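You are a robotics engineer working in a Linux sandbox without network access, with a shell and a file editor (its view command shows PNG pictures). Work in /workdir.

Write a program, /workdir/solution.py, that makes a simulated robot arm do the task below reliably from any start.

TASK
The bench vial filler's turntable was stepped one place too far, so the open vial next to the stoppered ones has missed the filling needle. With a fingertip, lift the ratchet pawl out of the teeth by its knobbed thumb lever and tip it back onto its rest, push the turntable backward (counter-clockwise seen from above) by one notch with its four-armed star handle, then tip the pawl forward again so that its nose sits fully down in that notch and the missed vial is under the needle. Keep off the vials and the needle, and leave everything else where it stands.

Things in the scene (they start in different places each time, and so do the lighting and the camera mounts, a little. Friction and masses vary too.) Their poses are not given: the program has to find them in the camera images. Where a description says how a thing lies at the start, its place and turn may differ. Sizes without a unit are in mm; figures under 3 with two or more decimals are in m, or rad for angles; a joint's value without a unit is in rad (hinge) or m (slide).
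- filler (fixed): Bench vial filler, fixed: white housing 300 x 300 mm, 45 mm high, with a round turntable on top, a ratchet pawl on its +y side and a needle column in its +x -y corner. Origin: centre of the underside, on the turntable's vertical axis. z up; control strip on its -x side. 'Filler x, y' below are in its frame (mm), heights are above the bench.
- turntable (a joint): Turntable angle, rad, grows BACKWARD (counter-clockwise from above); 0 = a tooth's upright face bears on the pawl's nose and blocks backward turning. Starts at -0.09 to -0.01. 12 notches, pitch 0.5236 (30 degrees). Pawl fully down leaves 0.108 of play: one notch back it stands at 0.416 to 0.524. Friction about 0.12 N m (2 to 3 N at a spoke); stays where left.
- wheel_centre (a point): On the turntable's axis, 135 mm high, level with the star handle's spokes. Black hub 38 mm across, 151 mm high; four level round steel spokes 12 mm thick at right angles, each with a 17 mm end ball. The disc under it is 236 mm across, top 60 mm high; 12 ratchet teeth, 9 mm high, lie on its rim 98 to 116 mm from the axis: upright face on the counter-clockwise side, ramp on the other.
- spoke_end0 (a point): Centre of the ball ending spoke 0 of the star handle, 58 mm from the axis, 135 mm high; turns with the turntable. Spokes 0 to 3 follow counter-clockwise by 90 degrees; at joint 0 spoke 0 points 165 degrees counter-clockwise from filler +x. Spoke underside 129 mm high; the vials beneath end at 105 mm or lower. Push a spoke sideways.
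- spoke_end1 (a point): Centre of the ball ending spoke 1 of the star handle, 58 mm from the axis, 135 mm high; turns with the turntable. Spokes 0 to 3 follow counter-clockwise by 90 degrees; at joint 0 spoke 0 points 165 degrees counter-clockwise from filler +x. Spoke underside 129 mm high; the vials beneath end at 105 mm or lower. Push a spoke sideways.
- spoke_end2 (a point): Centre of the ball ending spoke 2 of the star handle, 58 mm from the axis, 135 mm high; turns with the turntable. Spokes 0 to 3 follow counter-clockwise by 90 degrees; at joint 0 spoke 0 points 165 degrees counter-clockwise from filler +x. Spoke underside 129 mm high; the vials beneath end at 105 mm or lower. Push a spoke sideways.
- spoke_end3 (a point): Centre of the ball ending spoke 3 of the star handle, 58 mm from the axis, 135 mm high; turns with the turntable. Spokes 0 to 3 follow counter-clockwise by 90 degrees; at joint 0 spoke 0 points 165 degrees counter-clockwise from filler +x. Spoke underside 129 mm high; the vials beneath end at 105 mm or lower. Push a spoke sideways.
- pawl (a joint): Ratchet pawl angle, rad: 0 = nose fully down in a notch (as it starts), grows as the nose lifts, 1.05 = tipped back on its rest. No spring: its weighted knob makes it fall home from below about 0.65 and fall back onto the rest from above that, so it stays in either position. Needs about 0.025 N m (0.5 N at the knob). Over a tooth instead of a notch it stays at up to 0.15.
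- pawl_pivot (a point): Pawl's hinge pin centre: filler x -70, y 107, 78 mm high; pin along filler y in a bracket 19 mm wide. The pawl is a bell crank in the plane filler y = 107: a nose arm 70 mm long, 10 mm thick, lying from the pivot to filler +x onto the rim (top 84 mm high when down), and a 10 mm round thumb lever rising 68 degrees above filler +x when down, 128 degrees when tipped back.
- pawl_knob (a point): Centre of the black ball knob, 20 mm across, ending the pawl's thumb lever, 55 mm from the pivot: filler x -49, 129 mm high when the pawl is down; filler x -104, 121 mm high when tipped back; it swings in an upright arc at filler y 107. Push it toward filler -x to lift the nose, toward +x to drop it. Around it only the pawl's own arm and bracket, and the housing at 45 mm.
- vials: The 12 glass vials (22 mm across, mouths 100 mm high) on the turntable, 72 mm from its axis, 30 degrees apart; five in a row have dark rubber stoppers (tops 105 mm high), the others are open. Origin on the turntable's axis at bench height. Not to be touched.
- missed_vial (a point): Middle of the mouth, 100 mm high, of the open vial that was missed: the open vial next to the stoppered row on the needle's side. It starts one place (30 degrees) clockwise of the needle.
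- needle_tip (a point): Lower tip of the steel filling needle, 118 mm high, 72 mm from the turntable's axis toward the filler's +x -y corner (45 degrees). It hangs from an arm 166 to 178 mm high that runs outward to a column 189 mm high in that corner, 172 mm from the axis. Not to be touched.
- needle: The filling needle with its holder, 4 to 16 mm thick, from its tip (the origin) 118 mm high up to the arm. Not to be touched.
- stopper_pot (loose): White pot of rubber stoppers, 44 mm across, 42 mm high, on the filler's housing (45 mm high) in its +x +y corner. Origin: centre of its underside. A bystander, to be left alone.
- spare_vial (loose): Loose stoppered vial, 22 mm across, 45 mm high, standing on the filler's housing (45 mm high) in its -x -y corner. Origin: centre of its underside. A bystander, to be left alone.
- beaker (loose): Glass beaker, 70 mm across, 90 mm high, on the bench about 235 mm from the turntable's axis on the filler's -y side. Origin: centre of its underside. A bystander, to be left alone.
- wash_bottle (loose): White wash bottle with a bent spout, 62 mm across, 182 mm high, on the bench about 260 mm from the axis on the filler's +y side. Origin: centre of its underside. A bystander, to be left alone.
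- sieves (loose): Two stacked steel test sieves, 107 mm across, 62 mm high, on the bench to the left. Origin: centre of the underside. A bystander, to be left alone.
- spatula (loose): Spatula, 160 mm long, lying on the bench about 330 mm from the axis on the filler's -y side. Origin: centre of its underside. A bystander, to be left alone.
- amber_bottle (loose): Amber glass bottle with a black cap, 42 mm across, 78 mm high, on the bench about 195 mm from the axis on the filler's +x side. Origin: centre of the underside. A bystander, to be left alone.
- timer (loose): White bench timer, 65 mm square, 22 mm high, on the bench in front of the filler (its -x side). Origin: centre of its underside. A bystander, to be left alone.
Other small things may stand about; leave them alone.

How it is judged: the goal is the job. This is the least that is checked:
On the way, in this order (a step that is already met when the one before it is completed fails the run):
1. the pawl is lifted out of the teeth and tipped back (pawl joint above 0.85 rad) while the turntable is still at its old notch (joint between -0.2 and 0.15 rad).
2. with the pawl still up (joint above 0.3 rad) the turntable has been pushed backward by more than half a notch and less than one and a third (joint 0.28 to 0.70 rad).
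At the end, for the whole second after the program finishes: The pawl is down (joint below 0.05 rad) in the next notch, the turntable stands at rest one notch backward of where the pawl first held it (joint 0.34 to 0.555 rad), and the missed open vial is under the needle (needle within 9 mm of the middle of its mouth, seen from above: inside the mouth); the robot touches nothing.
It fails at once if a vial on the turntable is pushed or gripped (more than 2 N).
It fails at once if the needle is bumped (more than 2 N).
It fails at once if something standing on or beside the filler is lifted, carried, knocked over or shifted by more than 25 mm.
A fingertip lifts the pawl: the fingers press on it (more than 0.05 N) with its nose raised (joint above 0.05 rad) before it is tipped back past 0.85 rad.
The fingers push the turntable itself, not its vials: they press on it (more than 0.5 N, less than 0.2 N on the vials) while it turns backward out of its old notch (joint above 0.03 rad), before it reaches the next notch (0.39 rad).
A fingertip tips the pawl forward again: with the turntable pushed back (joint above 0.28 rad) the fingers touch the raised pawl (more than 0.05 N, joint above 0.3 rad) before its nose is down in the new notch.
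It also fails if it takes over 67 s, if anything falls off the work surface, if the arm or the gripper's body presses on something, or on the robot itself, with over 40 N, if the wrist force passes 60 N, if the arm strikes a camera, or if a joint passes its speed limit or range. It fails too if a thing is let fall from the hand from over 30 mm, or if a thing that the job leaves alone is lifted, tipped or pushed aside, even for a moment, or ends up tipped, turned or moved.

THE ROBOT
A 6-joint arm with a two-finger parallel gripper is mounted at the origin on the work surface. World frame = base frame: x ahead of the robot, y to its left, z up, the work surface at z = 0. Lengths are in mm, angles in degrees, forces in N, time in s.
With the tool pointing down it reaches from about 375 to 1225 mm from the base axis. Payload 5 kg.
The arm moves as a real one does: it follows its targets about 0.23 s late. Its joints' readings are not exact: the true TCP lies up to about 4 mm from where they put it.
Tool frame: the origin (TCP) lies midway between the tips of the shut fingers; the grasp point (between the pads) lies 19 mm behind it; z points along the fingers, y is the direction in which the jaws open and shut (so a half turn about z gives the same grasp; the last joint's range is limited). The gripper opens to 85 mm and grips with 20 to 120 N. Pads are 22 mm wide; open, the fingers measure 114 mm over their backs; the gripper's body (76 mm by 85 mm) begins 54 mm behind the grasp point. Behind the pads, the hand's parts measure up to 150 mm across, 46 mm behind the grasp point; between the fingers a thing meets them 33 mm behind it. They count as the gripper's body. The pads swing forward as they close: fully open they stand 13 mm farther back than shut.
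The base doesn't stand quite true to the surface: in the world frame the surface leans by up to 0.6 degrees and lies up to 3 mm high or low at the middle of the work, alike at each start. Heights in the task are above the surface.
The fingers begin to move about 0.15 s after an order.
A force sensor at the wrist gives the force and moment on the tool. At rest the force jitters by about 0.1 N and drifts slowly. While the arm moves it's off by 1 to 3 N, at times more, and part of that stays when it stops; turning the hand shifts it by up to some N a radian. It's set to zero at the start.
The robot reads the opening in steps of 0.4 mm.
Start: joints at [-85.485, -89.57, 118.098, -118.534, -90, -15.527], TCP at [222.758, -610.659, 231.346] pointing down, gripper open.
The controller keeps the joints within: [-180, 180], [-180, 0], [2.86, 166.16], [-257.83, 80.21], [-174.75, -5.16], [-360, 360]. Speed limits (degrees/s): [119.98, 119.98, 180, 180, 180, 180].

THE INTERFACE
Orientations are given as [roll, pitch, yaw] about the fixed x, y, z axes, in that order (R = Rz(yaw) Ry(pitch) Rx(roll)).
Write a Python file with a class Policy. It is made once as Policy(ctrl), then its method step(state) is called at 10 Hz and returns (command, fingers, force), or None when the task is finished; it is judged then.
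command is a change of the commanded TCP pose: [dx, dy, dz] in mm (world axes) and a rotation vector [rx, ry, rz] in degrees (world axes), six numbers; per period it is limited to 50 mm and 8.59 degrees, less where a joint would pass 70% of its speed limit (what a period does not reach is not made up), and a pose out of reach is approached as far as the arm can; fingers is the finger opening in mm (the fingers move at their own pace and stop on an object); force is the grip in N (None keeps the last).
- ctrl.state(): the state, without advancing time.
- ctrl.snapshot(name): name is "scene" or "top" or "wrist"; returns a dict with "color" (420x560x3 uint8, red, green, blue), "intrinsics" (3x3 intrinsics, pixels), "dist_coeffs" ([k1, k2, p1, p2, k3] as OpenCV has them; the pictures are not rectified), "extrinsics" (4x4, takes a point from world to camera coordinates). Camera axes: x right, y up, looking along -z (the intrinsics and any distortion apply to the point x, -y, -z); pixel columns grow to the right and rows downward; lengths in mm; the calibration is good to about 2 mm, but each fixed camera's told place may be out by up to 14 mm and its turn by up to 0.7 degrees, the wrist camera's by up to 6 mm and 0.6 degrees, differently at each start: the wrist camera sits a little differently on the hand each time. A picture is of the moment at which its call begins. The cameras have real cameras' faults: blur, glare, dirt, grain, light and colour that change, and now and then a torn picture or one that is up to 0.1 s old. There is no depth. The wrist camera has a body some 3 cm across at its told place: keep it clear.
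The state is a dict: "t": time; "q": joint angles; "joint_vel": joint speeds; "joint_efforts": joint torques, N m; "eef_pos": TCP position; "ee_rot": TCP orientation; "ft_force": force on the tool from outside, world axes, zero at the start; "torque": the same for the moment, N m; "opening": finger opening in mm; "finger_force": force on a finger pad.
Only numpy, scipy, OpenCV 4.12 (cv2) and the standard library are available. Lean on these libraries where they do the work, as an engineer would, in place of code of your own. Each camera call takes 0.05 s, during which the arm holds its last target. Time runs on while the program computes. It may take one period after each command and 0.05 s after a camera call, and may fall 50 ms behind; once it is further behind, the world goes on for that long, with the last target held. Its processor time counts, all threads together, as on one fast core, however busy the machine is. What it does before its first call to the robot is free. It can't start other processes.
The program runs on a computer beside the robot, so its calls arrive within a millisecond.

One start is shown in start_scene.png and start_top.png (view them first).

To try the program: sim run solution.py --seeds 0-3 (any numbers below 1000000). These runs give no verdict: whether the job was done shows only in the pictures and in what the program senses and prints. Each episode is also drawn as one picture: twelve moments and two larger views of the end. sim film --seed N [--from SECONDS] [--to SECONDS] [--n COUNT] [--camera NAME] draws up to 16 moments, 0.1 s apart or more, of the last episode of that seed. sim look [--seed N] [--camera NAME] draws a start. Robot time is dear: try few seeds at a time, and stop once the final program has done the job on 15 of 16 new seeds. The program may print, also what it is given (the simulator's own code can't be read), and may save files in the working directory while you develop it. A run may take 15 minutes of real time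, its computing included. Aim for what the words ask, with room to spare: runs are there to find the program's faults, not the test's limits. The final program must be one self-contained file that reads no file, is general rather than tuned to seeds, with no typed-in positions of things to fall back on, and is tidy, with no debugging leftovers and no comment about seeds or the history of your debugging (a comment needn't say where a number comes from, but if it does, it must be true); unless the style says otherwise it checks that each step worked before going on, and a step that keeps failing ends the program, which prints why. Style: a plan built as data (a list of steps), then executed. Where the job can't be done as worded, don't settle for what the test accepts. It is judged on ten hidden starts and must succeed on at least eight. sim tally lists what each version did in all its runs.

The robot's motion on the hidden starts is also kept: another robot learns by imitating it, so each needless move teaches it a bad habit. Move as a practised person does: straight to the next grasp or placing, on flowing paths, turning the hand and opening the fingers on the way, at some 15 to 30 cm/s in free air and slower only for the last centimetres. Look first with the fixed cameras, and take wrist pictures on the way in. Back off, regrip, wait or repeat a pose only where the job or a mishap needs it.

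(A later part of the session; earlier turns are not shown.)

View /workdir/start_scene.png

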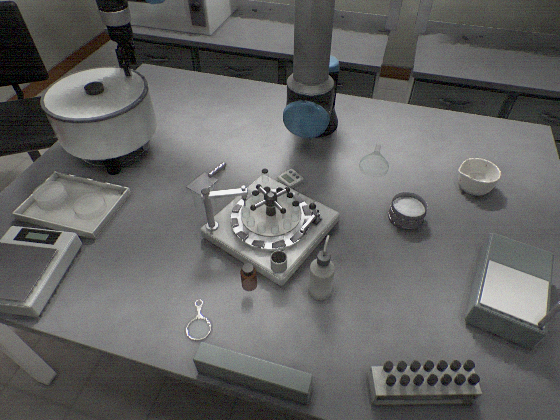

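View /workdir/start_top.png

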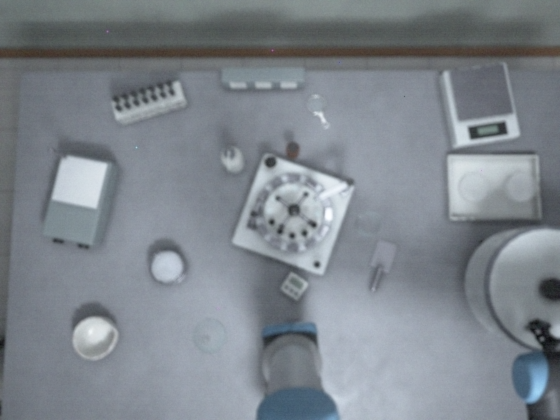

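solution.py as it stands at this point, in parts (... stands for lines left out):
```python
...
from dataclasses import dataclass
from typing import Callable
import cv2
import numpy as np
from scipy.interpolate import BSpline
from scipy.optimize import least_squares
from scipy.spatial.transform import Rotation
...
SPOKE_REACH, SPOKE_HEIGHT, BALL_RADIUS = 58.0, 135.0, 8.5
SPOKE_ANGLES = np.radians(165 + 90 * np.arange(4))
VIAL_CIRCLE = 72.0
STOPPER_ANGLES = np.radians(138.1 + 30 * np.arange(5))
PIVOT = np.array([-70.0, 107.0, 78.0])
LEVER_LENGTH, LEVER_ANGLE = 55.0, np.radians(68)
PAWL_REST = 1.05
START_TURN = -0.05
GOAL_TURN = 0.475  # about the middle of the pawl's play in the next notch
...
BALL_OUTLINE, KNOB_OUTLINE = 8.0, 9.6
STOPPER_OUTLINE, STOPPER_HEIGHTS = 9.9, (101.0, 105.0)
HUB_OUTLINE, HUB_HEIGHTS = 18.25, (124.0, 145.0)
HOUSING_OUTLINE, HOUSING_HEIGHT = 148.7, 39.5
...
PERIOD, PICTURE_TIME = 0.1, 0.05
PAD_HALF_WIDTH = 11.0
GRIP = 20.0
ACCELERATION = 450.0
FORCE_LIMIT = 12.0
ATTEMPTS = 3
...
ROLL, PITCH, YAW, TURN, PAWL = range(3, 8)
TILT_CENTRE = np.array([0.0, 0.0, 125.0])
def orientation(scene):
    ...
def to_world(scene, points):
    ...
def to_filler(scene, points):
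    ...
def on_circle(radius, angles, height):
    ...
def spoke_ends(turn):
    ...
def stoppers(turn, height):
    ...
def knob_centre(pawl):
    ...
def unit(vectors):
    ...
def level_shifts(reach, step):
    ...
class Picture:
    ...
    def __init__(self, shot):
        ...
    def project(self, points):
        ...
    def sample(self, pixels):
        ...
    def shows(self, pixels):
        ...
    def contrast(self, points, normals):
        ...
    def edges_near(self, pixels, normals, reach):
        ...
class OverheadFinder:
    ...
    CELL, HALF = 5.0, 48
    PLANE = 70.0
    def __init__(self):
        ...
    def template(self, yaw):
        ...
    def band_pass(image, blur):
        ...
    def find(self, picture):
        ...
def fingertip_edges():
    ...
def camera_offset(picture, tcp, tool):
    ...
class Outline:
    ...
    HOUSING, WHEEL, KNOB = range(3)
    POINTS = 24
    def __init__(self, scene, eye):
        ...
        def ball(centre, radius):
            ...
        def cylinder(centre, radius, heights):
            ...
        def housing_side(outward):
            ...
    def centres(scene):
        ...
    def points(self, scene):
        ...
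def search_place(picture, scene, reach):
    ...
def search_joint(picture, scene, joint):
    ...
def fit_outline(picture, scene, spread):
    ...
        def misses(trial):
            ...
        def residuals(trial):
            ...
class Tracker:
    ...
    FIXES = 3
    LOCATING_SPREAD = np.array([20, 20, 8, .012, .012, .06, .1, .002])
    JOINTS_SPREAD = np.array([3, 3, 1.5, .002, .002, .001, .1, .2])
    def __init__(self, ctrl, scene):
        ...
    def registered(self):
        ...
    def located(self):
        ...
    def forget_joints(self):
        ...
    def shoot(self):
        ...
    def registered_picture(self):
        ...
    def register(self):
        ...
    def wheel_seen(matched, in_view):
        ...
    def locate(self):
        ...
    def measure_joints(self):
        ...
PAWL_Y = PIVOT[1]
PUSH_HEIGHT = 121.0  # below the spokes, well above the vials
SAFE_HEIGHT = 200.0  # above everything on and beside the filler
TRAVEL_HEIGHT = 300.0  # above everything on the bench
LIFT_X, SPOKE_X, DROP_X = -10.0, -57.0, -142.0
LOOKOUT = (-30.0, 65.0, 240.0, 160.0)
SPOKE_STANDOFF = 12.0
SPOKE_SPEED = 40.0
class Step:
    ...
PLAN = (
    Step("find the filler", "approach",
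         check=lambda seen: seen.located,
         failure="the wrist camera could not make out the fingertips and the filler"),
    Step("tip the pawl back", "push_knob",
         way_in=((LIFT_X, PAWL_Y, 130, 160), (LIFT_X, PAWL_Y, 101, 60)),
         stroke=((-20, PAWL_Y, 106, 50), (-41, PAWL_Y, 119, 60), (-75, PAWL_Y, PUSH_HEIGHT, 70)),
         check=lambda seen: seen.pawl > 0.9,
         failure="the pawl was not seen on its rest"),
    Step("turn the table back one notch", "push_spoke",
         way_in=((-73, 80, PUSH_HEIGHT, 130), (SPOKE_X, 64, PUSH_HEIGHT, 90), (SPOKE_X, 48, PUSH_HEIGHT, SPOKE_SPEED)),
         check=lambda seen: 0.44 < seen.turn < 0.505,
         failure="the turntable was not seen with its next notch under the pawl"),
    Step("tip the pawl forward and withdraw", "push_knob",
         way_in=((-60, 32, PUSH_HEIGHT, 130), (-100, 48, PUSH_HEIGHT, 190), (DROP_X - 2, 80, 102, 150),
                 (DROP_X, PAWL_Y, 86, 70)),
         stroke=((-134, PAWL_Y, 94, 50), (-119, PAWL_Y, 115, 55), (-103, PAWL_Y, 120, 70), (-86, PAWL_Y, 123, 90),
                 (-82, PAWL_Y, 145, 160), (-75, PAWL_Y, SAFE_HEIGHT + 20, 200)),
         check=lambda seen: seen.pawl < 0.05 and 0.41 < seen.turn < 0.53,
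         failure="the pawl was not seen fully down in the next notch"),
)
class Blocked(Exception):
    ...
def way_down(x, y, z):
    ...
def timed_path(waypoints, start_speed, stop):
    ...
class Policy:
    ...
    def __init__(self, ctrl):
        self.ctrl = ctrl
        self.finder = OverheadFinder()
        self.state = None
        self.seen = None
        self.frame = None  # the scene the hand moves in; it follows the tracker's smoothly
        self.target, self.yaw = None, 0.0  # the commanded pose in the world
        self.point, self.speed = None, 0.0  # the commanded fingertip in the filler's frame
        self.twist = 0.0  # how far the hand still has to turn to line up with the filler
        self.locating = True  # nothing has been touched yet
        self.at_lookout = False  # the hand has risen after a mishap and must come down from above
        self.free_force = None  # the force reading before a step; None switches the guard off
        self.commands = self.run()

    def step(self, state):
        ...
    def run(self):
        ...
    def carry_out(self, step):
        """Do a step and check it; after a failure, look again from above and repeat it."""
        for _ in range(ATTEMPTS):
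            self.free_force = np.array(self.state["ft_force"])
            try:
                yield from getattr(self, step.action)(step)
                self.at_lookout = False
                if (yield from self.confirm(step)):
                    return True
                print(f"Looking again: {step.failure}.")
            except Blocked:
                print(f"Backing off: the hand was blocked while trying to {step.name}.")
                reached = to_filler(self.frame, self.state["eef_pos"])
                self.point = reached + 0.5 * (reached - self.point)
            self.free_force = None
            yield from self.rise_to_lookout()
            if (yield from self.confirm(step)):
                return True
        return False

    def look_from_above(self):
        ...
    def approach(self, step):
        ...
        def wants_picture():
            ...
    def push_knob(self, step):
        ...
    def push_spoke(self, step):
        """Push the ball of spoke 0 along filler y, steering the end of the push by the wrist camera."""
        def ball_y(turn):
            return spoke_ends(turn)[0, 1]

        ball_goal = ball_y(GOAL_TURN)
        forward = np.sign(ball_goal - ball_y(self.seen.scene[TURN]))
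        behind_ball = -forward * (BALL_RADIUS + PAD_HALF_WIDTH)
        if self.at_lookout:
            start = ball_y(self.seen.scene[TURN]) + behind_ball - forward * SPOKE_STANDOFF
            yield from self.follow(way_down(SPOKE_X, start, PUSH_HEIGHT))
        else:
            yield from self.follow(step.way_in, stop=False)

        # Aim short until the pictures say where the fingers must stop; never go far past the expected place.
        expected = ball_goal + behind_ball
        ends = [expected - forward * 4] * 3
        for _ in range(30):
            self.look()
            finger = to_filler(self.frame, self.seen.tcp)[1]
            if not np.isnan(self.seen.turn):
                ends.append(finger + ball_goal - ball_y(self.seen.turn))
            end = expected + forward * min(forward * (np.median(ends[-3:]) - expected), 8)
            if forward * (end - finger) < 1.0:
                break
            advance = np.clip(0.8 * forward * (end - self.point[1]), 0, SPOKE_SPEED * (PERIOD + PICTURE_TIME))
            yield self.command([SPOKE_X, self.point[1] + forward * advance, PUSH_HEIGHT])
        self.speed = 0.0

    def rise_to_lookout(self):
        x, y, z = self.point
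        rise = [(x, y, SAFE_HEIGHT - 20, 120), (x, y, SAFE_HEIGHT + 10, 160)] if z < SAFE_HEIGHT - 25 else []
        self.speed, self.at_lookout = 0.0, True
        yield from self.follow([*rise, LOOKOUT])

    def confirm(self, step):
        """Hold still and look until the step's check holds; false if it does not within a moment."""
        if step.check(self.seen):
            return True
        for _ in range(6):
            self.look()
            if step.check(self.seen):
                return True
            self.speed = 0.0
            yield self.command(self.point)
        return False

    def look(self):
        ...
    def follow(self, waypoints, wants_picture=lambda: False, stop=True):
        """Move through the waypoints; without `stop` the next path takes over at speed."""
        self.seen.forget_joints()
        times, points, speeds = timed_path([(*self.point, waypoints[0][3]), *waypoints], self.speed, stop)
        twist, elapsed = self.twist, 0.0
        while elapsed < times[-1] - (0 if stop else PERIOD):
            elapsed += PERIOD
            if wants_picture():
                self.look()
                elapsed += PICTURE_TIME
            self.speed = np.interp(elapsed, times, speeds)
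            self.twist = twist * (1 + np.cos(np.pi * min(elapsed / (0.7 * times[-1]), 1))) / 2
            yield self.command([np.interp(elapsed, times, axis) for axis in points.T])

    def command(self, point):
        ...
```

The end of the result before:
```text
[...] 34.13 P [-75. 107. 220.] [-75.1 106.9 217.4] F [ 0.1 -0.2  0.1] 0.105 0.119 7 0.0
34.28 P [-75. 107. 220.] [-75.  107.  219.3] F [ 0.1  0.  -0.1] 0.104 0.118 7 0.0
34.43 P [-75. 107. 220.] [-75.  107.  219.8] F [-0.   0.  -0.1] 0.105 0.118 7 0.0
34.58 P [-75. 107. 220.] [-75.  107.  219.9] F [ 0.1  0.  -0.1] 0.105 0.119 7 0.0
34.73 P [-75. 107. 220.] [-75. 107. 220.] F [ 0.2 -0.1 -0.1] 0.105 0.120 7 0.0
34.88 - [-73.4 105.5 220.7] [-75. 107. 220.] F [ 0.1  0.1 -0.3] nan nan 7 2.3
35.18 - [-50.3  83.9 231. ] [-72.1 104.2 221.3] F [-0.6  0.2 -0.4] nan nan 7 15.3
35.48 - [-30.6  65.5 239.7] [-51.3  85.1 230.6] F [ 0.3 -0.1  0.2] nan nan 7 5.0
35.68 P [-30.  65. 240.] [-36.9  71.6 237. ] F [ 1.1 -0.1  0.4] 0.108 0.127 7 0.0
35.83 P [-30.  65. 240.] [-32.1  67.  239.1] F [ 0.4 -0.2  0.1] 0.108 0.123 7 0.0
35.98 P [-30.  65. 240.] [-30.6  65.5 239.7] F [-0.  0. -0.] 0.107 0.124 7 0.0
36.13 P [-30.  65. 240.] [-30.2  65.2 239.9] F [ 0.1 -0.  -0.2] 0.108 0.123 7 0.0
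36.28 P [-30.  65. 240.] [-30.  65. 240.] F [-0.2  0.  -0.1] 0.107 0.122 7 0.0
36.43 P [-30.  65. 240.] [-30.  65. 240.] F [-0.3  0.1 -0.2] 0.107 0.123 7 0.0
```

```bash
cd /workdir; python3 - <<'E'
s=open('solution.py').read()
def rep(a,b):
    global s
    assert s.count(a)==1,a
    s=s.replace(a,b)
rep("                self.at_lookout = False\n                if (yield","                if (yield")
rep("""        self.speed, self.at_lookout = 0.0, True
        yield from self.follow([*rise, LOOKOUT])
""","""        self.speed = 0.0
        yield from self.follow([*rise, LOOKOUT])
        self.at_lookout = True
""")
rep("""        self.seen.forget_joints()
        times""","""        self.at_lookout = False
        self.seen.forget_joints()
        times""")
rep("""PUSH_HEIGHT])
        self.speed = 0.0
""","""PUSH_HEIGHT])
        self.speed = 0.0
        if forward > 0:  # an overshoot was taken back, so the spoke now lies between the fingers and the pawl
            yield from self.rise_to_lookout()
""")
open('solution.py','w').write(s)
E
cat solution.py devtail.py inject.py > dev.py; sim run dev.py --seeds 3; sed -n '/^# -* plan/,$p' solution.py; awk 'length>120' solution.py
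```

```text
seed 3: ran (24.65 s, 0.15 s of it while the program computed)
  peaks (forces smoothed over 0.04 s; joint_speed as a share of its limit): {'wrist_N': 7.28, 'joint_speed': 0.29}
  printed:
    Looking again: the pawl was not seen on its rest.
    Looking again: the turntable was not seen with its next notch under the pawl.
    Done: turntable at 0.479 rad, pawl at 0.001 rad.
    offset [ 4.  -0.4  0. ] scene [ 5.94604e+02 -1.99540e+01  4.30900e+00  1.00000e-02 -6.00000e-03
      1.69000e-01  4.79000e-01  0.00000e+00] fixes 7
seed 3 drawn, picture: /workdir/pics/film_12_3.png
1 run
# ---------------------------------------------------------------- plan

# Waypoints are (x, y, z, speed) of the fingertips in the filler's frame; corners are rounded off.
PAWL_Y = PIVOT[1]
PUSH_HEIGHT = 121.0  # below the spokes, well above the vials
SAFE_HEIGHT = 200.0  # above everything on and beside the filler
TRAVEL_HEIGHT = 300.0  # above everything on the bench
LIFT_X, SPOKE_X, DROP_X = -10.0, -57.0, -142.0
LOOKOUT = (-30.0, 65.0, 240.0, 160.0)
SPOKE_STANDOFF = 12.0
SPOKE_SPEED = 40.0


@dataclass(frozen=True)
class Step:
    name: str
    action: str  # the Policy method that moves the hand
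    check: Callable  # true of the Tracker once the step has worked
    failure: str
    way_in: tuple = ()  # from the end of the step before to where the push begins
    stroke: tuple = ()


# The knob strokes start deep and climb a little more steeply than the knob's arc, so that friction
# carries the knob along; a flatter push wedges the lever against its pivot.
PLAN = (
    Step("find the filler", "approach",
         check=lambda seen: seen.located,
         failure="the wrist camera could not make out the fingertips and the filler"),
    Step("tip the pawl back", "push_knob",
         way_in=((LIFT_X, PAWL_Y, 130, 160), (LIFT_X, PAWL_Y, 101, 60)),
         stroke=((-20, PAWL_Y, 106, 50), (-41, PAWL_Y, 119, 60), (-75, PAWL_Y, PUSH_HEIGHT, 70)),
         check=lambda seen: seen.pawl > 0.9,
         failure="the pawl was not seen on its rest"),
    Step("turn the table back one notch", "push_spoke",
         way_in=((-73, 80, PUSH_HEIGHT, 130), (SPOKE_X, 64, PUSH_HEIGHT, 90), (SPOKE_X, 48, PUSH_HEIGHT, SPOKE_SPEED)),
         check=lambda seen: 0.44 < seen.turn < 0.505,
         failure="the turntable was not seen with its next notch under the pawl"),
    Step("tip the pawl forward and withdraw", "push_knob",
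         way_in=((-60, 32, PUSH_HEIGHT, 130), (-100, 48, PUSH_HEIGHT, 190), (DROP_X - 2, 80, 102, 150),
                 (DROP_X, PAWL_Y, 86, 70)),
         stroke=((-134, PAWL_Y, 94, 50), (-119, PAWL_Y, 115, 55), (-103, PAWL_Y, 120, 70), (-86, PAWL_Y, 123, 90),
                 (-82, PAWL_Y, 145, 160), (-75, PAWL_Y, SAFE_HEIGHT + 20, 200)),
         check=lambda seen: seen.pawl < 0.05 and 0.41 < seen.turn < 0.53,
         failure="the pawl was not seen fully down in the next notch"),
)


# ---------------------------------------------------------------- execution

class Blocked(Exception):
    """The hand met more force than any of the pushes needs."""


def way_down(x, y, z):
    return (x, y, SAFE_HEIGHT + 10, 160), (x, y, z + 30, 100), (x, y, z, 60)


def timed_path(waypoints, start_speed, stop):
    """Round off a polyline of waypoints and time it; returns the times, points and speeds along it."""
    degree = min(2, len(waypoints) - 1)
    knots = np.r_[np.zeros(degree), np.linspace(0, 1, len(waypoints) - degree + 1), np.ones(degree)]
    curve = BSpline(knots, np.array(waypoints, float), degree)(np.linspace(0, 1, 400))
    points, limits = curve[:, :3], curve[:, 3]
    limits[0] = start_speed
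    if stop:
        limits[-1] = 0
    lengths = np.linalg.norm(np.diff(points, axis=0), axis=1)
    gain = 2 * ACCELERATION * np.r_[0, np.cumsum(lengths)]
    speeding_up = np.minimum.accumulate(limits ** 2 - gain) + gain
    braking = np.minimum.accumulate((limits ** 2 + gain)[::-1])[::-1] - gain
    speeds = np.sqrt(np.maximum(np.minimum(speeding_up, braking), 0))
    times = np.r_[0, np.cumsum(2 * lengths / np.maximum(speeds[1:] + speeds[:-1], 1e-6))]
    return times, points, speeds


class Policy:
    """Runs PLAN. The motion methods are generators that yield one command per period."""

    def __init__(self, ctrl):
        self.ctrl = ctrl
        self.finder = OverheadFinder()
        self.state = None
        self.seen = None
        self.frame = None  # the scene the hand moves in; it follows the tracker's smoothly
        self.target, self.yaw = None, 0.0  # the commanded pose in the world
        self.point, self.speed = None, 0.0  # the commanded fingertip in the filler's frame
        self.twist = 0.0  # how far the hand still has to turn to line up with the filler
        self.locating = True  # nothing has been touched yet
        self.at_lookout = False  # the hand has risen after a mishap and must come down from above
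        self.free_force = None  # the force reading before a step; None switches the guard off
        self.commands = self.run()

    def step(self, state):
        self.state = state
        return next(self.commands, None)

    def run(self):
        if not self.look_from_above():
            print("Stopped: the top camera does not show the filler.")
            return
        for step in PLAN:
            if not (yield from self.carry_out(step)):
                print(f"Stopped: could not {step.name} in {ATTEMPTS} attempts; {step.failure}.")
                return
            self.locating = False
        print(f"Done: turntable at {self.seen.turn:.3f} rad, pawl at {self.seen.pawl:.3f} rad.")

    def carry_out(self, step):
        """Do a step and check it; after a failure, look again from above and repeat it."""
        for _ in range(ATTEMPTS):
            self.free_force = np.array(self.state["ft_force"])
            try:
                yield from getattr(self, step.action)(step)
                if (yield from self.confirm(step)):
                    return True
                print(f"Looking again: {step.failure}.")
            except Blocked:
                print(f"Backing off: the hand was blocked while trying to {step.name}.")
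                reached = to_filler(self.frame, self.state["eef_pos"])
                self.point = reached + 0.5 * (reached - self.point)
            self.free_force = None
            yield from self.rise_to_lookout()
            if (yield from self.confirm(step)):
                return True
        return False

    def look_from_above(self):
        for _ in range(ATTEMPTS):
            scene, match = self.finder.find(Picture(self.ctrl.snapshot("top")))
            if match > 0.3:
                self.seen, self.frame = Tracker(self.ctrl, scene), scene.copy()
                self.target = np.array(self.state["eef_pos"], float)
                self.yaw = np.radians(self.state["ee_rot"][2])
                self.point = to_filler(scene, self.target)
                self.twist = self.yaw - (scene[YAW] - np.pi / 2)
                return True
        return False

    # ---- actions

    def approach(self, step):
        """Fly to above the knob, registering the wrist camera and locating the filler on the way."""
        if self.at_lookout:
            yield from self.follow([(LIFT_X, PAWL_Y, SAFE_HEIGHT + 20, 160)], wants_picture=lambda: True)
            return
        start, goal = self.point[:2], np.array([LIFT_X, PAWL_Y])
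        heading = unit(goal - start)
        waypoints = [(*(start + 60 * heading), TRAVEL_HEIGHT, 300), (*(start + 200 * heading), TRAVEL_HEIGHT, 300),
                     (*(goal - 260 * heading), TRAVEL_HEIGHT, 300), (*(goal - 130 * heading), TRAVEL_HEIGHT, 200),
                     (*goal, 265, 150), (*goal, SAFE_HEIGHT - 10, 150)]

        def wants_picture():
            if not self.seen.registered:
                return self.state["opening"] < 1
            return np.linalg.norm(to_filler(self.frame, self.state["eef_pos"])[:2] - goal) < 170

        yield from self.follow(waypoints, wants_picture, stop=False)

    def push_knob(self, step):
        way_in = way_down(*step.way_in[-1][:3]) if self.at_lookout else step.way_in
        yield from self.follow([*way_in, *step.stroke])

    def push_spoke(self, step):
        """Push the ball of spoke 0 along filler y, steering the end of the push by the wrist camera."""
        def ball_y(turn):
            return spoke_ends(turn)[0, 1]

        ball_goal = ball_y(GOAL_TURN)
        forward = np.sign(ball_goal - ball_y(self.seen.scene[TURN]))
        behind_ball = -forward * (BALL_RADIUS + PAD_HALF_WIDTH)
        if self.at_lookout:
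            start = ball_y(self.seen.scene[TURN]) + behind_ball - forward * SPOKE_STANDOFF
            yield from self.follow(way_down(SPOKE_X, start, PUSH_HEIGHT))
        else:
            yield from self.follow(step.way_in, stop=False)

        # Aim short until the pictures say where the fingers must stop; never go far past the expected place.
        expected = ball_goal + behind_ball
        ends = [expected - forward * 4] * 3
        for _ in range(30):
            self.look()
            finger = to_filler(self.frame, self.seen.tcp)[1]
            if not np.isnan(self.seen.turn):
                ends.append(finger + ball_goal - ball_y(self.seen.turn))
            end = expected + forward * min(forward * (np.median(ends[-3:]) - expected), 8)
            if forward * (end - finger) < 1.0:
                break
            advance = np.clip(0.8 * forward * (end - self.point[1]), 0, SPOKE_SPEED * (PERIOD + PICTURE_TIME))
            yield self.command([SPOKE_X, self.point[1] + forward * advance, PUSH_HEIGHT])
        self.speed = 0.0
        if forward > 0:  # an overshoot was taken back, so the spoke now lies between the fingers and the pawl
            yield from self.rise_to_lookout()

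    def rise_to_lookout(self):
        x, y, z = self.point
        rise = [(x, y, SAFE_HEIGHT - 20, 120), (x, y, SAFE_HEIGHT + 10, 160)] if z < SAFE_HEIGHT - 25 else []
        self.speed = 0.0
        yield from self.follow([*rise, LOOKOUT])
        self.at_lookout = True

    def confirm(self, step):
        """Hold still and look until the step's check holds; false if it does not within a moment."""
        if step.check(self.seen):
            return True
        for _ in range(6):
            self.look()
            if step.check(self.seen):
                return True
            self.speed = 0.0
            yield self.command(self.point)
        return False

    def look(self):
        """Take one wrist picture and learn from it whatever is needed next."""
        if not self.seen.registered:
            self.seen.register()
        elif self.locating:
            self.seen.locate()
        else:
            self.seen.measure_joints()

    # ---- motion

    def follow(self, waypoints, wants_picture=lambda: False, stop=True):
        """Move through the waypoints; without `stop` the next path takes over at speed."""
        self.at_lookout = False
        self.seen.forget_joints()
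        times, points, speeds = timed_path([(*self.point, waypoints[0][3]), *waypoints], self.speed, stop)
        twist, elapsed = self.twist, 0.0
        while elapsed < times[-1] - (0 if stop else PERIOD):
            elapsed += PERIOD
            if wants_picture():
                self.look()
                elapsed += PICTURE_TIME
            self.speed = np.interp(elapsed, times, speeds)
            self.twist = twist * (1 + np.cos(np.pi * min(elapsed / (0.7 * times[-1]), 1))) / 2
            yield self.command([np.interp(elapsed, times, axis) for axis in points.T])

    def command(self, point):
        """The command that sends the fingertips to a point in the filler's frame."""
        if self.free_force is not None and np.linalg.norm(self.state["ft_force"] - self.free_force) > FORCE_LIMIT:
            raise Blocked
        self.frame += 0.4 * (self.seen.scene - self.frame)
        self.point = np.array(point, float)
        target, yaw = to_world(self.frame, self.point), self.frame[YAW] - np.pi / 2 + self.twist
        change = np.r_[target - self.target, 0, 0, np.degrees(yaw - self.yaw)]
        self.target, self.yaw = target, yaw
        return change, 0.0, GRIP
```

```bash
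cd /workdir; sed -i 's/# above everything on the bench/# above the glassware between the start and the filler/' solution.py; sim run solution.py --seeds 100-105
```

```text
seed 100: ran (12.85 s)
  peaks (forces smoothed over 0.04 s; joint_speed as a share of its limit): {'wrist_N': 5.73, 'joint_speed': 0.31}
  printed:
    Done: turntable at 0.472 rad, pawl at 0.002 rad.
seed 101: ran (12.75 s)
  peaks (forces smoothed over 0.04 s; joint_speed as a share of its limit): {'wrist_N': 7.05, 'joint_speed': 0.29}
  printed:
    Done: turntable at 0.471 rad, pawl at 0.000 rad.
seed 102: ran (12.85 s)
  peaks (forces smoothed over 0.04 s; joint_speed as a share of its limit): {'wrist_N': 7.1, 'joint_speed': 0.31}
  printed:
    Done: turntable at 0.470 rad, pawl at -0.003 rad.
seed 103: ran (12.75 s)
  peaks (forces smoothed over 0.04 s; joint_speed as a share of its limit): {'wrist_N': 7.31, 'joint_speed': 0.33}
  printed:
    Done: turntable at 0.470 rad, pawl at -0.002 rad.
seed 104: ran (12.95 s)
  peaks (forces smoothed over 0.04 s; joint_speed as a share of its limit): {'wrist_N': 6.41, 'joint_speed': 0.3}
  printed:
    Done: turntable at 0.473 rad, pawl at 0.001 rad.
seed 105: ran (13.15 s)
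  peaks (forces smoothed over 0.04 s; joint_speed as a share of its limit): {'wrist_N': 6.97, 'joint_speed': 0.33}
  printed:
    Done: turntable at 0.472 rad, pawl at 0.001 rad.
seed 100 drawn, picture: /workdir/pics/film_18_100.png
seed 101 drawn, picture: /workdir/pics/film_18_101.png
seed 102 drawn, picture: /workdir/pics/film_18_102.png
seed 103 drawn, picture: /workdir/pics/film_18_103.png
seed 104 drawn, picture: /workdir/pics/film_18_104.png
seed 105 drawn, picture: /workdir/pics/film_18_105.png
6 run
```

```bash
cd /workdir; sim film --seed 103 --from 4.6 --to 11.8 --n 16 --camera wrist
```

```bash
cd /workdir; sim run solution.py --seeds 106-110
```

```text
picture: /workdir/pics/part_0_103.png
```

```text
seed 106: ran (13.0 s, 0.15 s of it while the program computed)
  peaks (forces smoothed over 0.04 s; joint_speed as a share of its limit): {'wrist_N': 6.54, 'joint_speed': 0.28}
  printed:
    Done: turntable at 0.472 rad, pawl at 0.001 rad.
seed 107: ran (12.7 s, 0.05 s of it while the program computed)
  peaks (forces smoothed over 0.04 s; joint_speed as a share of its limit): {'wrist_N': 6.55, 'joint_speed': 0.29}
  printed:
    Done: turntable at 0.470 rad, pawl at -0.000 rad.
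seed 108: ran (12.85 s)
  peaks (forces smoothed over 0.04 s; joint_speed as a share of its limit): {'wrist_N': 6.86, 'joint_speed': 0.28}
  printed:
    Done: turntable at 0.471 rad, pawl at 0.002 rad.
seed 109: ran (12.85 s)
  peaks (forces smoothed over 0.04 s; joint_speed as a share of its limit): {'wrist_N': 6.41, 'joint_speed': 0.3}
  printed:
    Done: turntable at 0.473 rad, pawl at 0.000 rad.
seed 110: ran (12.95 s)
  peaks (forces smoothed over 0.04 s; joint_speed as a share of its limit): {'wrist_N': 6.47, 'joint_speed': 0.32}
  printed:
    Done: turntable at 0.472 rad, pawl at 0.001 rad.
seed 106 drawn, picture: /workdir/pics/film_23_106.png
seed 107 drawn, picture: /workdir/pics/film_23_107.png
seed 108 drawn, picture: /workdir/pics/film_23_108.png
seed 109 drawn, picture: /workdir/pics/film_23_109.png
seed 110 drawn, picture: /workdir/pics/film_23_110.png
5 run
```

View /workdir/pics/part_0_103.png

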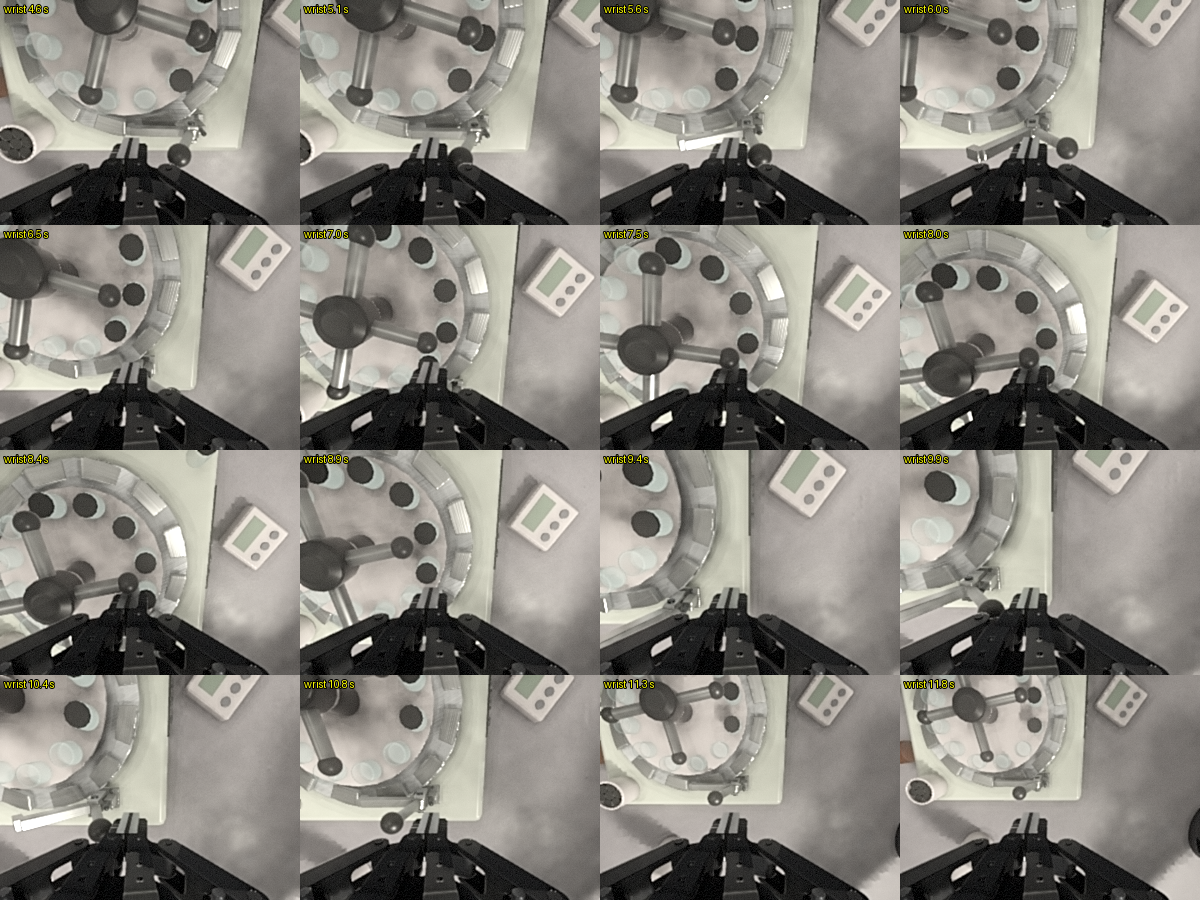

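```bash
cd /workdir; sim run solution.py --seeds 111-115; sim tally; python3 - <<'E'
import cv2,glob,numpy as np
ims=[]
for s in range(100,116):
    im=cv2.imread(glob.glob(f'pics/film_*_{s}.png')[0]);c=im[675:975,0:460].copy();cv2.putText(c,str(s),(390,290),0,.8,(0,0,255),2);ims.append(c)
cv2.imwrite('d/m.png',np.vstack([np.hstack(ims[k:k+4]) for k in range(0,16,4)]))
E
```

View /workdir/d/m.png

```text
seed 111: ran (12.61 s, 0.06 s of it while the program computed)
  peaks (forces smoothed over 0.04 s; joint_speed as a share of its limit): {'wrist_N': 7.19, 'joint_speed': 0.28}
  printed:
    Done: turntable at 0.471 rad, pawl at -0.000 rad.
seed 112: ran (13.35 s)
  peaks (forces smoothed over 0.04 s; joint_speed as a share of its limit): {'wrist_N': 8.15, 'joint_speed': 0.31}
  printed:
    Done: turntable at 0.474 rad, pawl at 0.000 rad.
seed 113: ran (12.55 s)
  peaks (forces smoothed over 0.04 s; joint_speed as a share of its limit): {'wrist_N': 6.91, 'joint_speed': 0.28}
  printed:
    Done: turntable at 0.470 rad, pawl at -0.002 rad.
seed 114: ran (12.45 s)
  peaks (forces smoothed over 0.04 s; joint_speed as a share of its limit): {'wrist_N': 6.4, 'joint_speed': 0.27}
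  printed:
    Done: turntable at 0.470 rad, pawl at -0.002 rad.
seed 115: ran (17.75 s)
  peaks (forces smoothed over 0.04 s; joint_speed as a share of its limit): {'wrist_N': 22.64, 'joint_speed': 0.29}
  printed:
    Backing off: the hand was blocked while trying to tip the pawl forward and withdraw.
    Done: turntable at 0.470 rad, pawl at -0.003 rad.
seed 111 drawn, picture: /workdir/pics/film_28_111.png
seed 112 drawn, picture: /workdir/pics/film_28_112.png
seed 113 drawn, picture: /workdir/pics/film_28_113.png
seed 114 drawn, picture: /workdir/pics/film_28_114.png
seed 115 drawn, picture: /workdir/pics/film_28_115.png
5 run
version 1, probe0.py: 2 runs, on seeds 0-1; peak wrist force 0 N, highest fall 0 mm, largest shift of a thing to be left alone 0 mm
version 2, probe1.py: 3 runs, on seeds 0-2; peak wrist force 2 N, highest fall 0 mm, largest shift of a thing to be left alone 0 mm
version 3, dev.py: 1 runs, on seeds 0; peak wrist force 39 N, highest fall 0 mm, largest shift of a thing to be left alone 0 mm
version 4, dev.py: 1 runs, on seeds 0; peak wrist force 12 N, highest fall 0 mm, largest shift of a thing to be left alone 0 mm
version 5, dev.py: 3 runs, on seeds 0-2; peak wrist force 7 N, highest fall 0 mm, largest shift of a thing to be left alone 0 mm
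version 6, dev.py: 1 runs, on seeds 3; peak wrist force 8 N, highest fall 0 mm, largest shift of a thing to be left alone 0 mm
version 7, dev.py: 1 runs, on seeds 3; peak wrist force 7 N, highest fall 0 mm, largest shift of a thing to be left alone 0 mm
version 8, solution.py as it stands: 16 runs, on seeds 100-115; peak wrist force 23 N, highest fall 0 mm, largest shift of a thing to be left alone 0 mm
```

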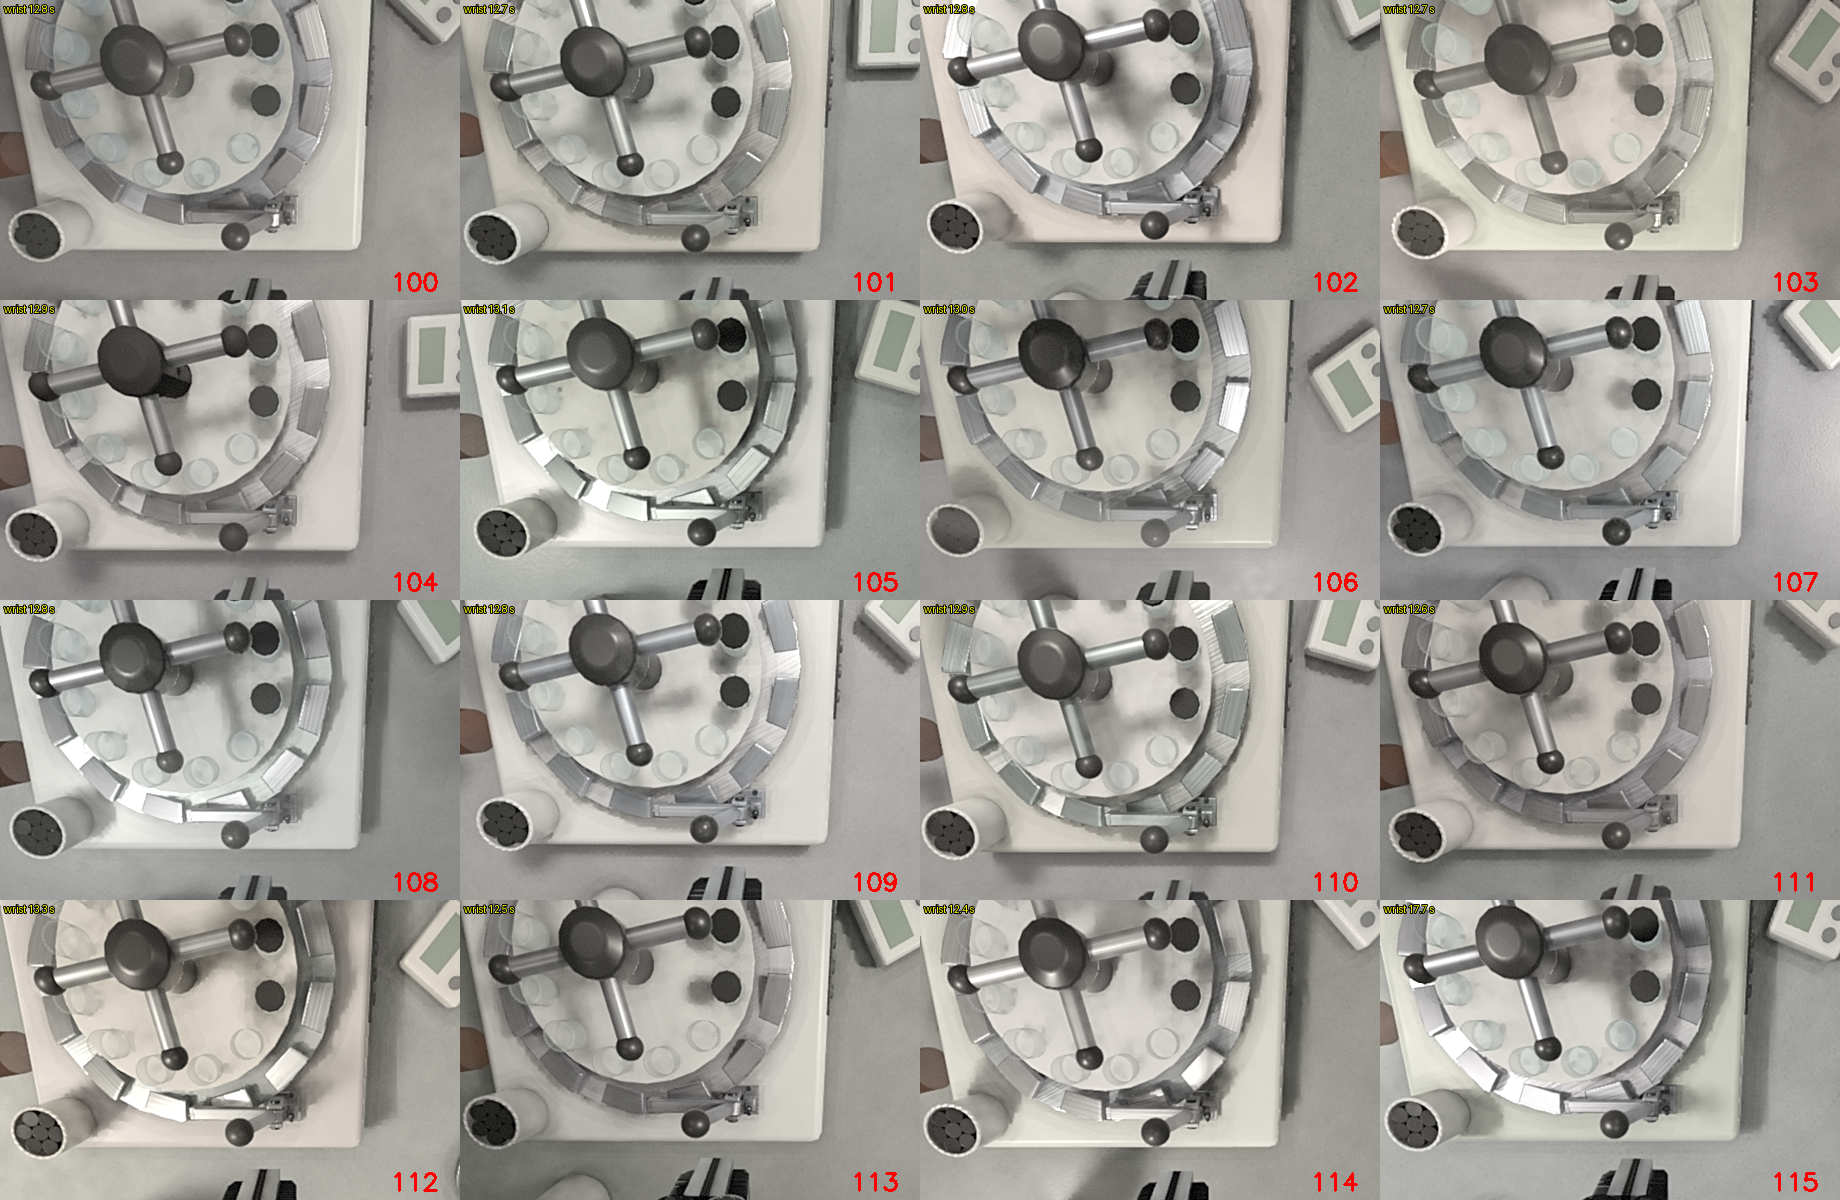

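```bash
cd /workdir; sim film --seed 115 --from 9.3 --to 10.8 --n 16 --camera wrist; mkdir -p dev_files; mv probe*.py v0.py v1.py v2.py t[1-4].py vis.py coarse.py dev.py devtail.py inject.py show.py summ.py dev_files/; rm -rf __pycache__; ls; grep -n "open(\|seed\|pickle" solution.py
```

```text
picture: /workdir/pics/part_1_115.png
d
dev_files
pics
solution.py
start_scene.png
start_top.png
```

View /workdir/pics/part_1_115.png

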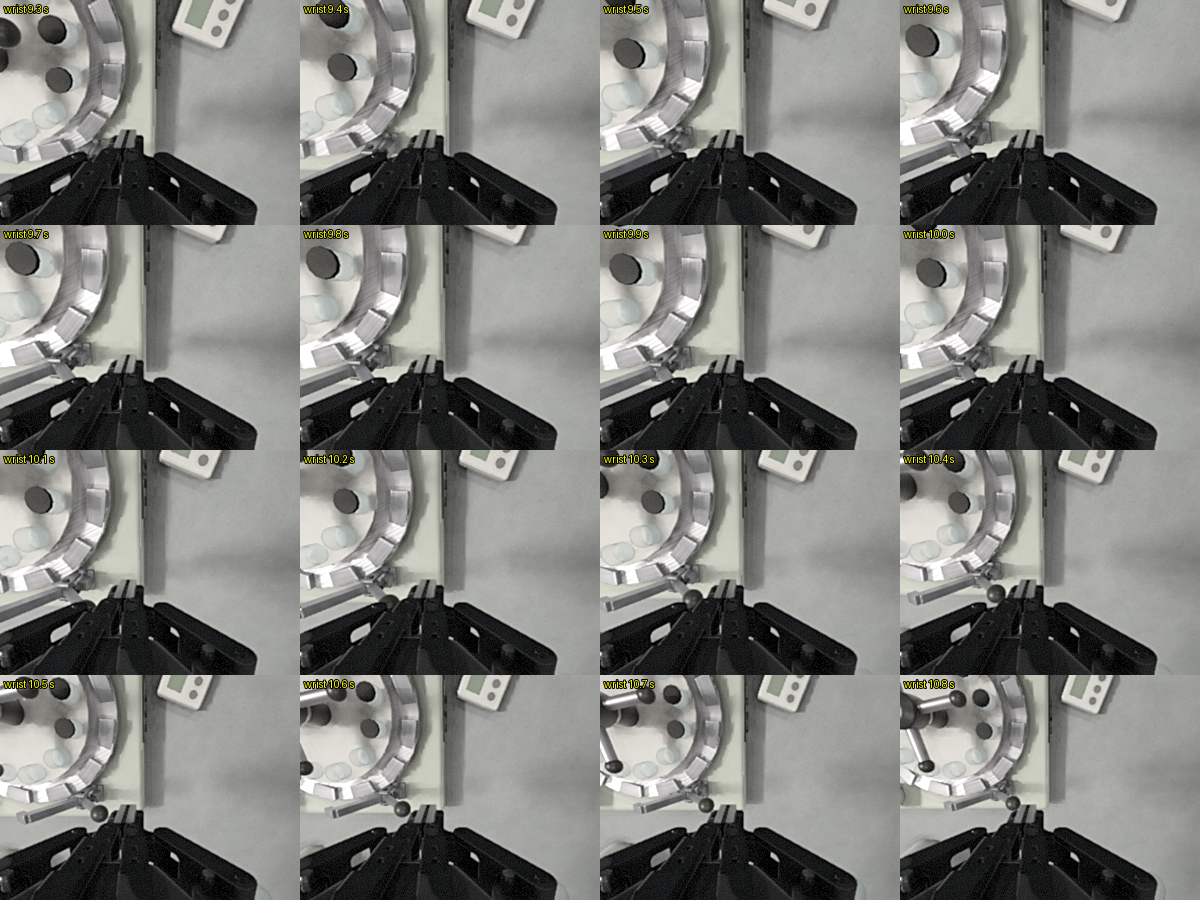

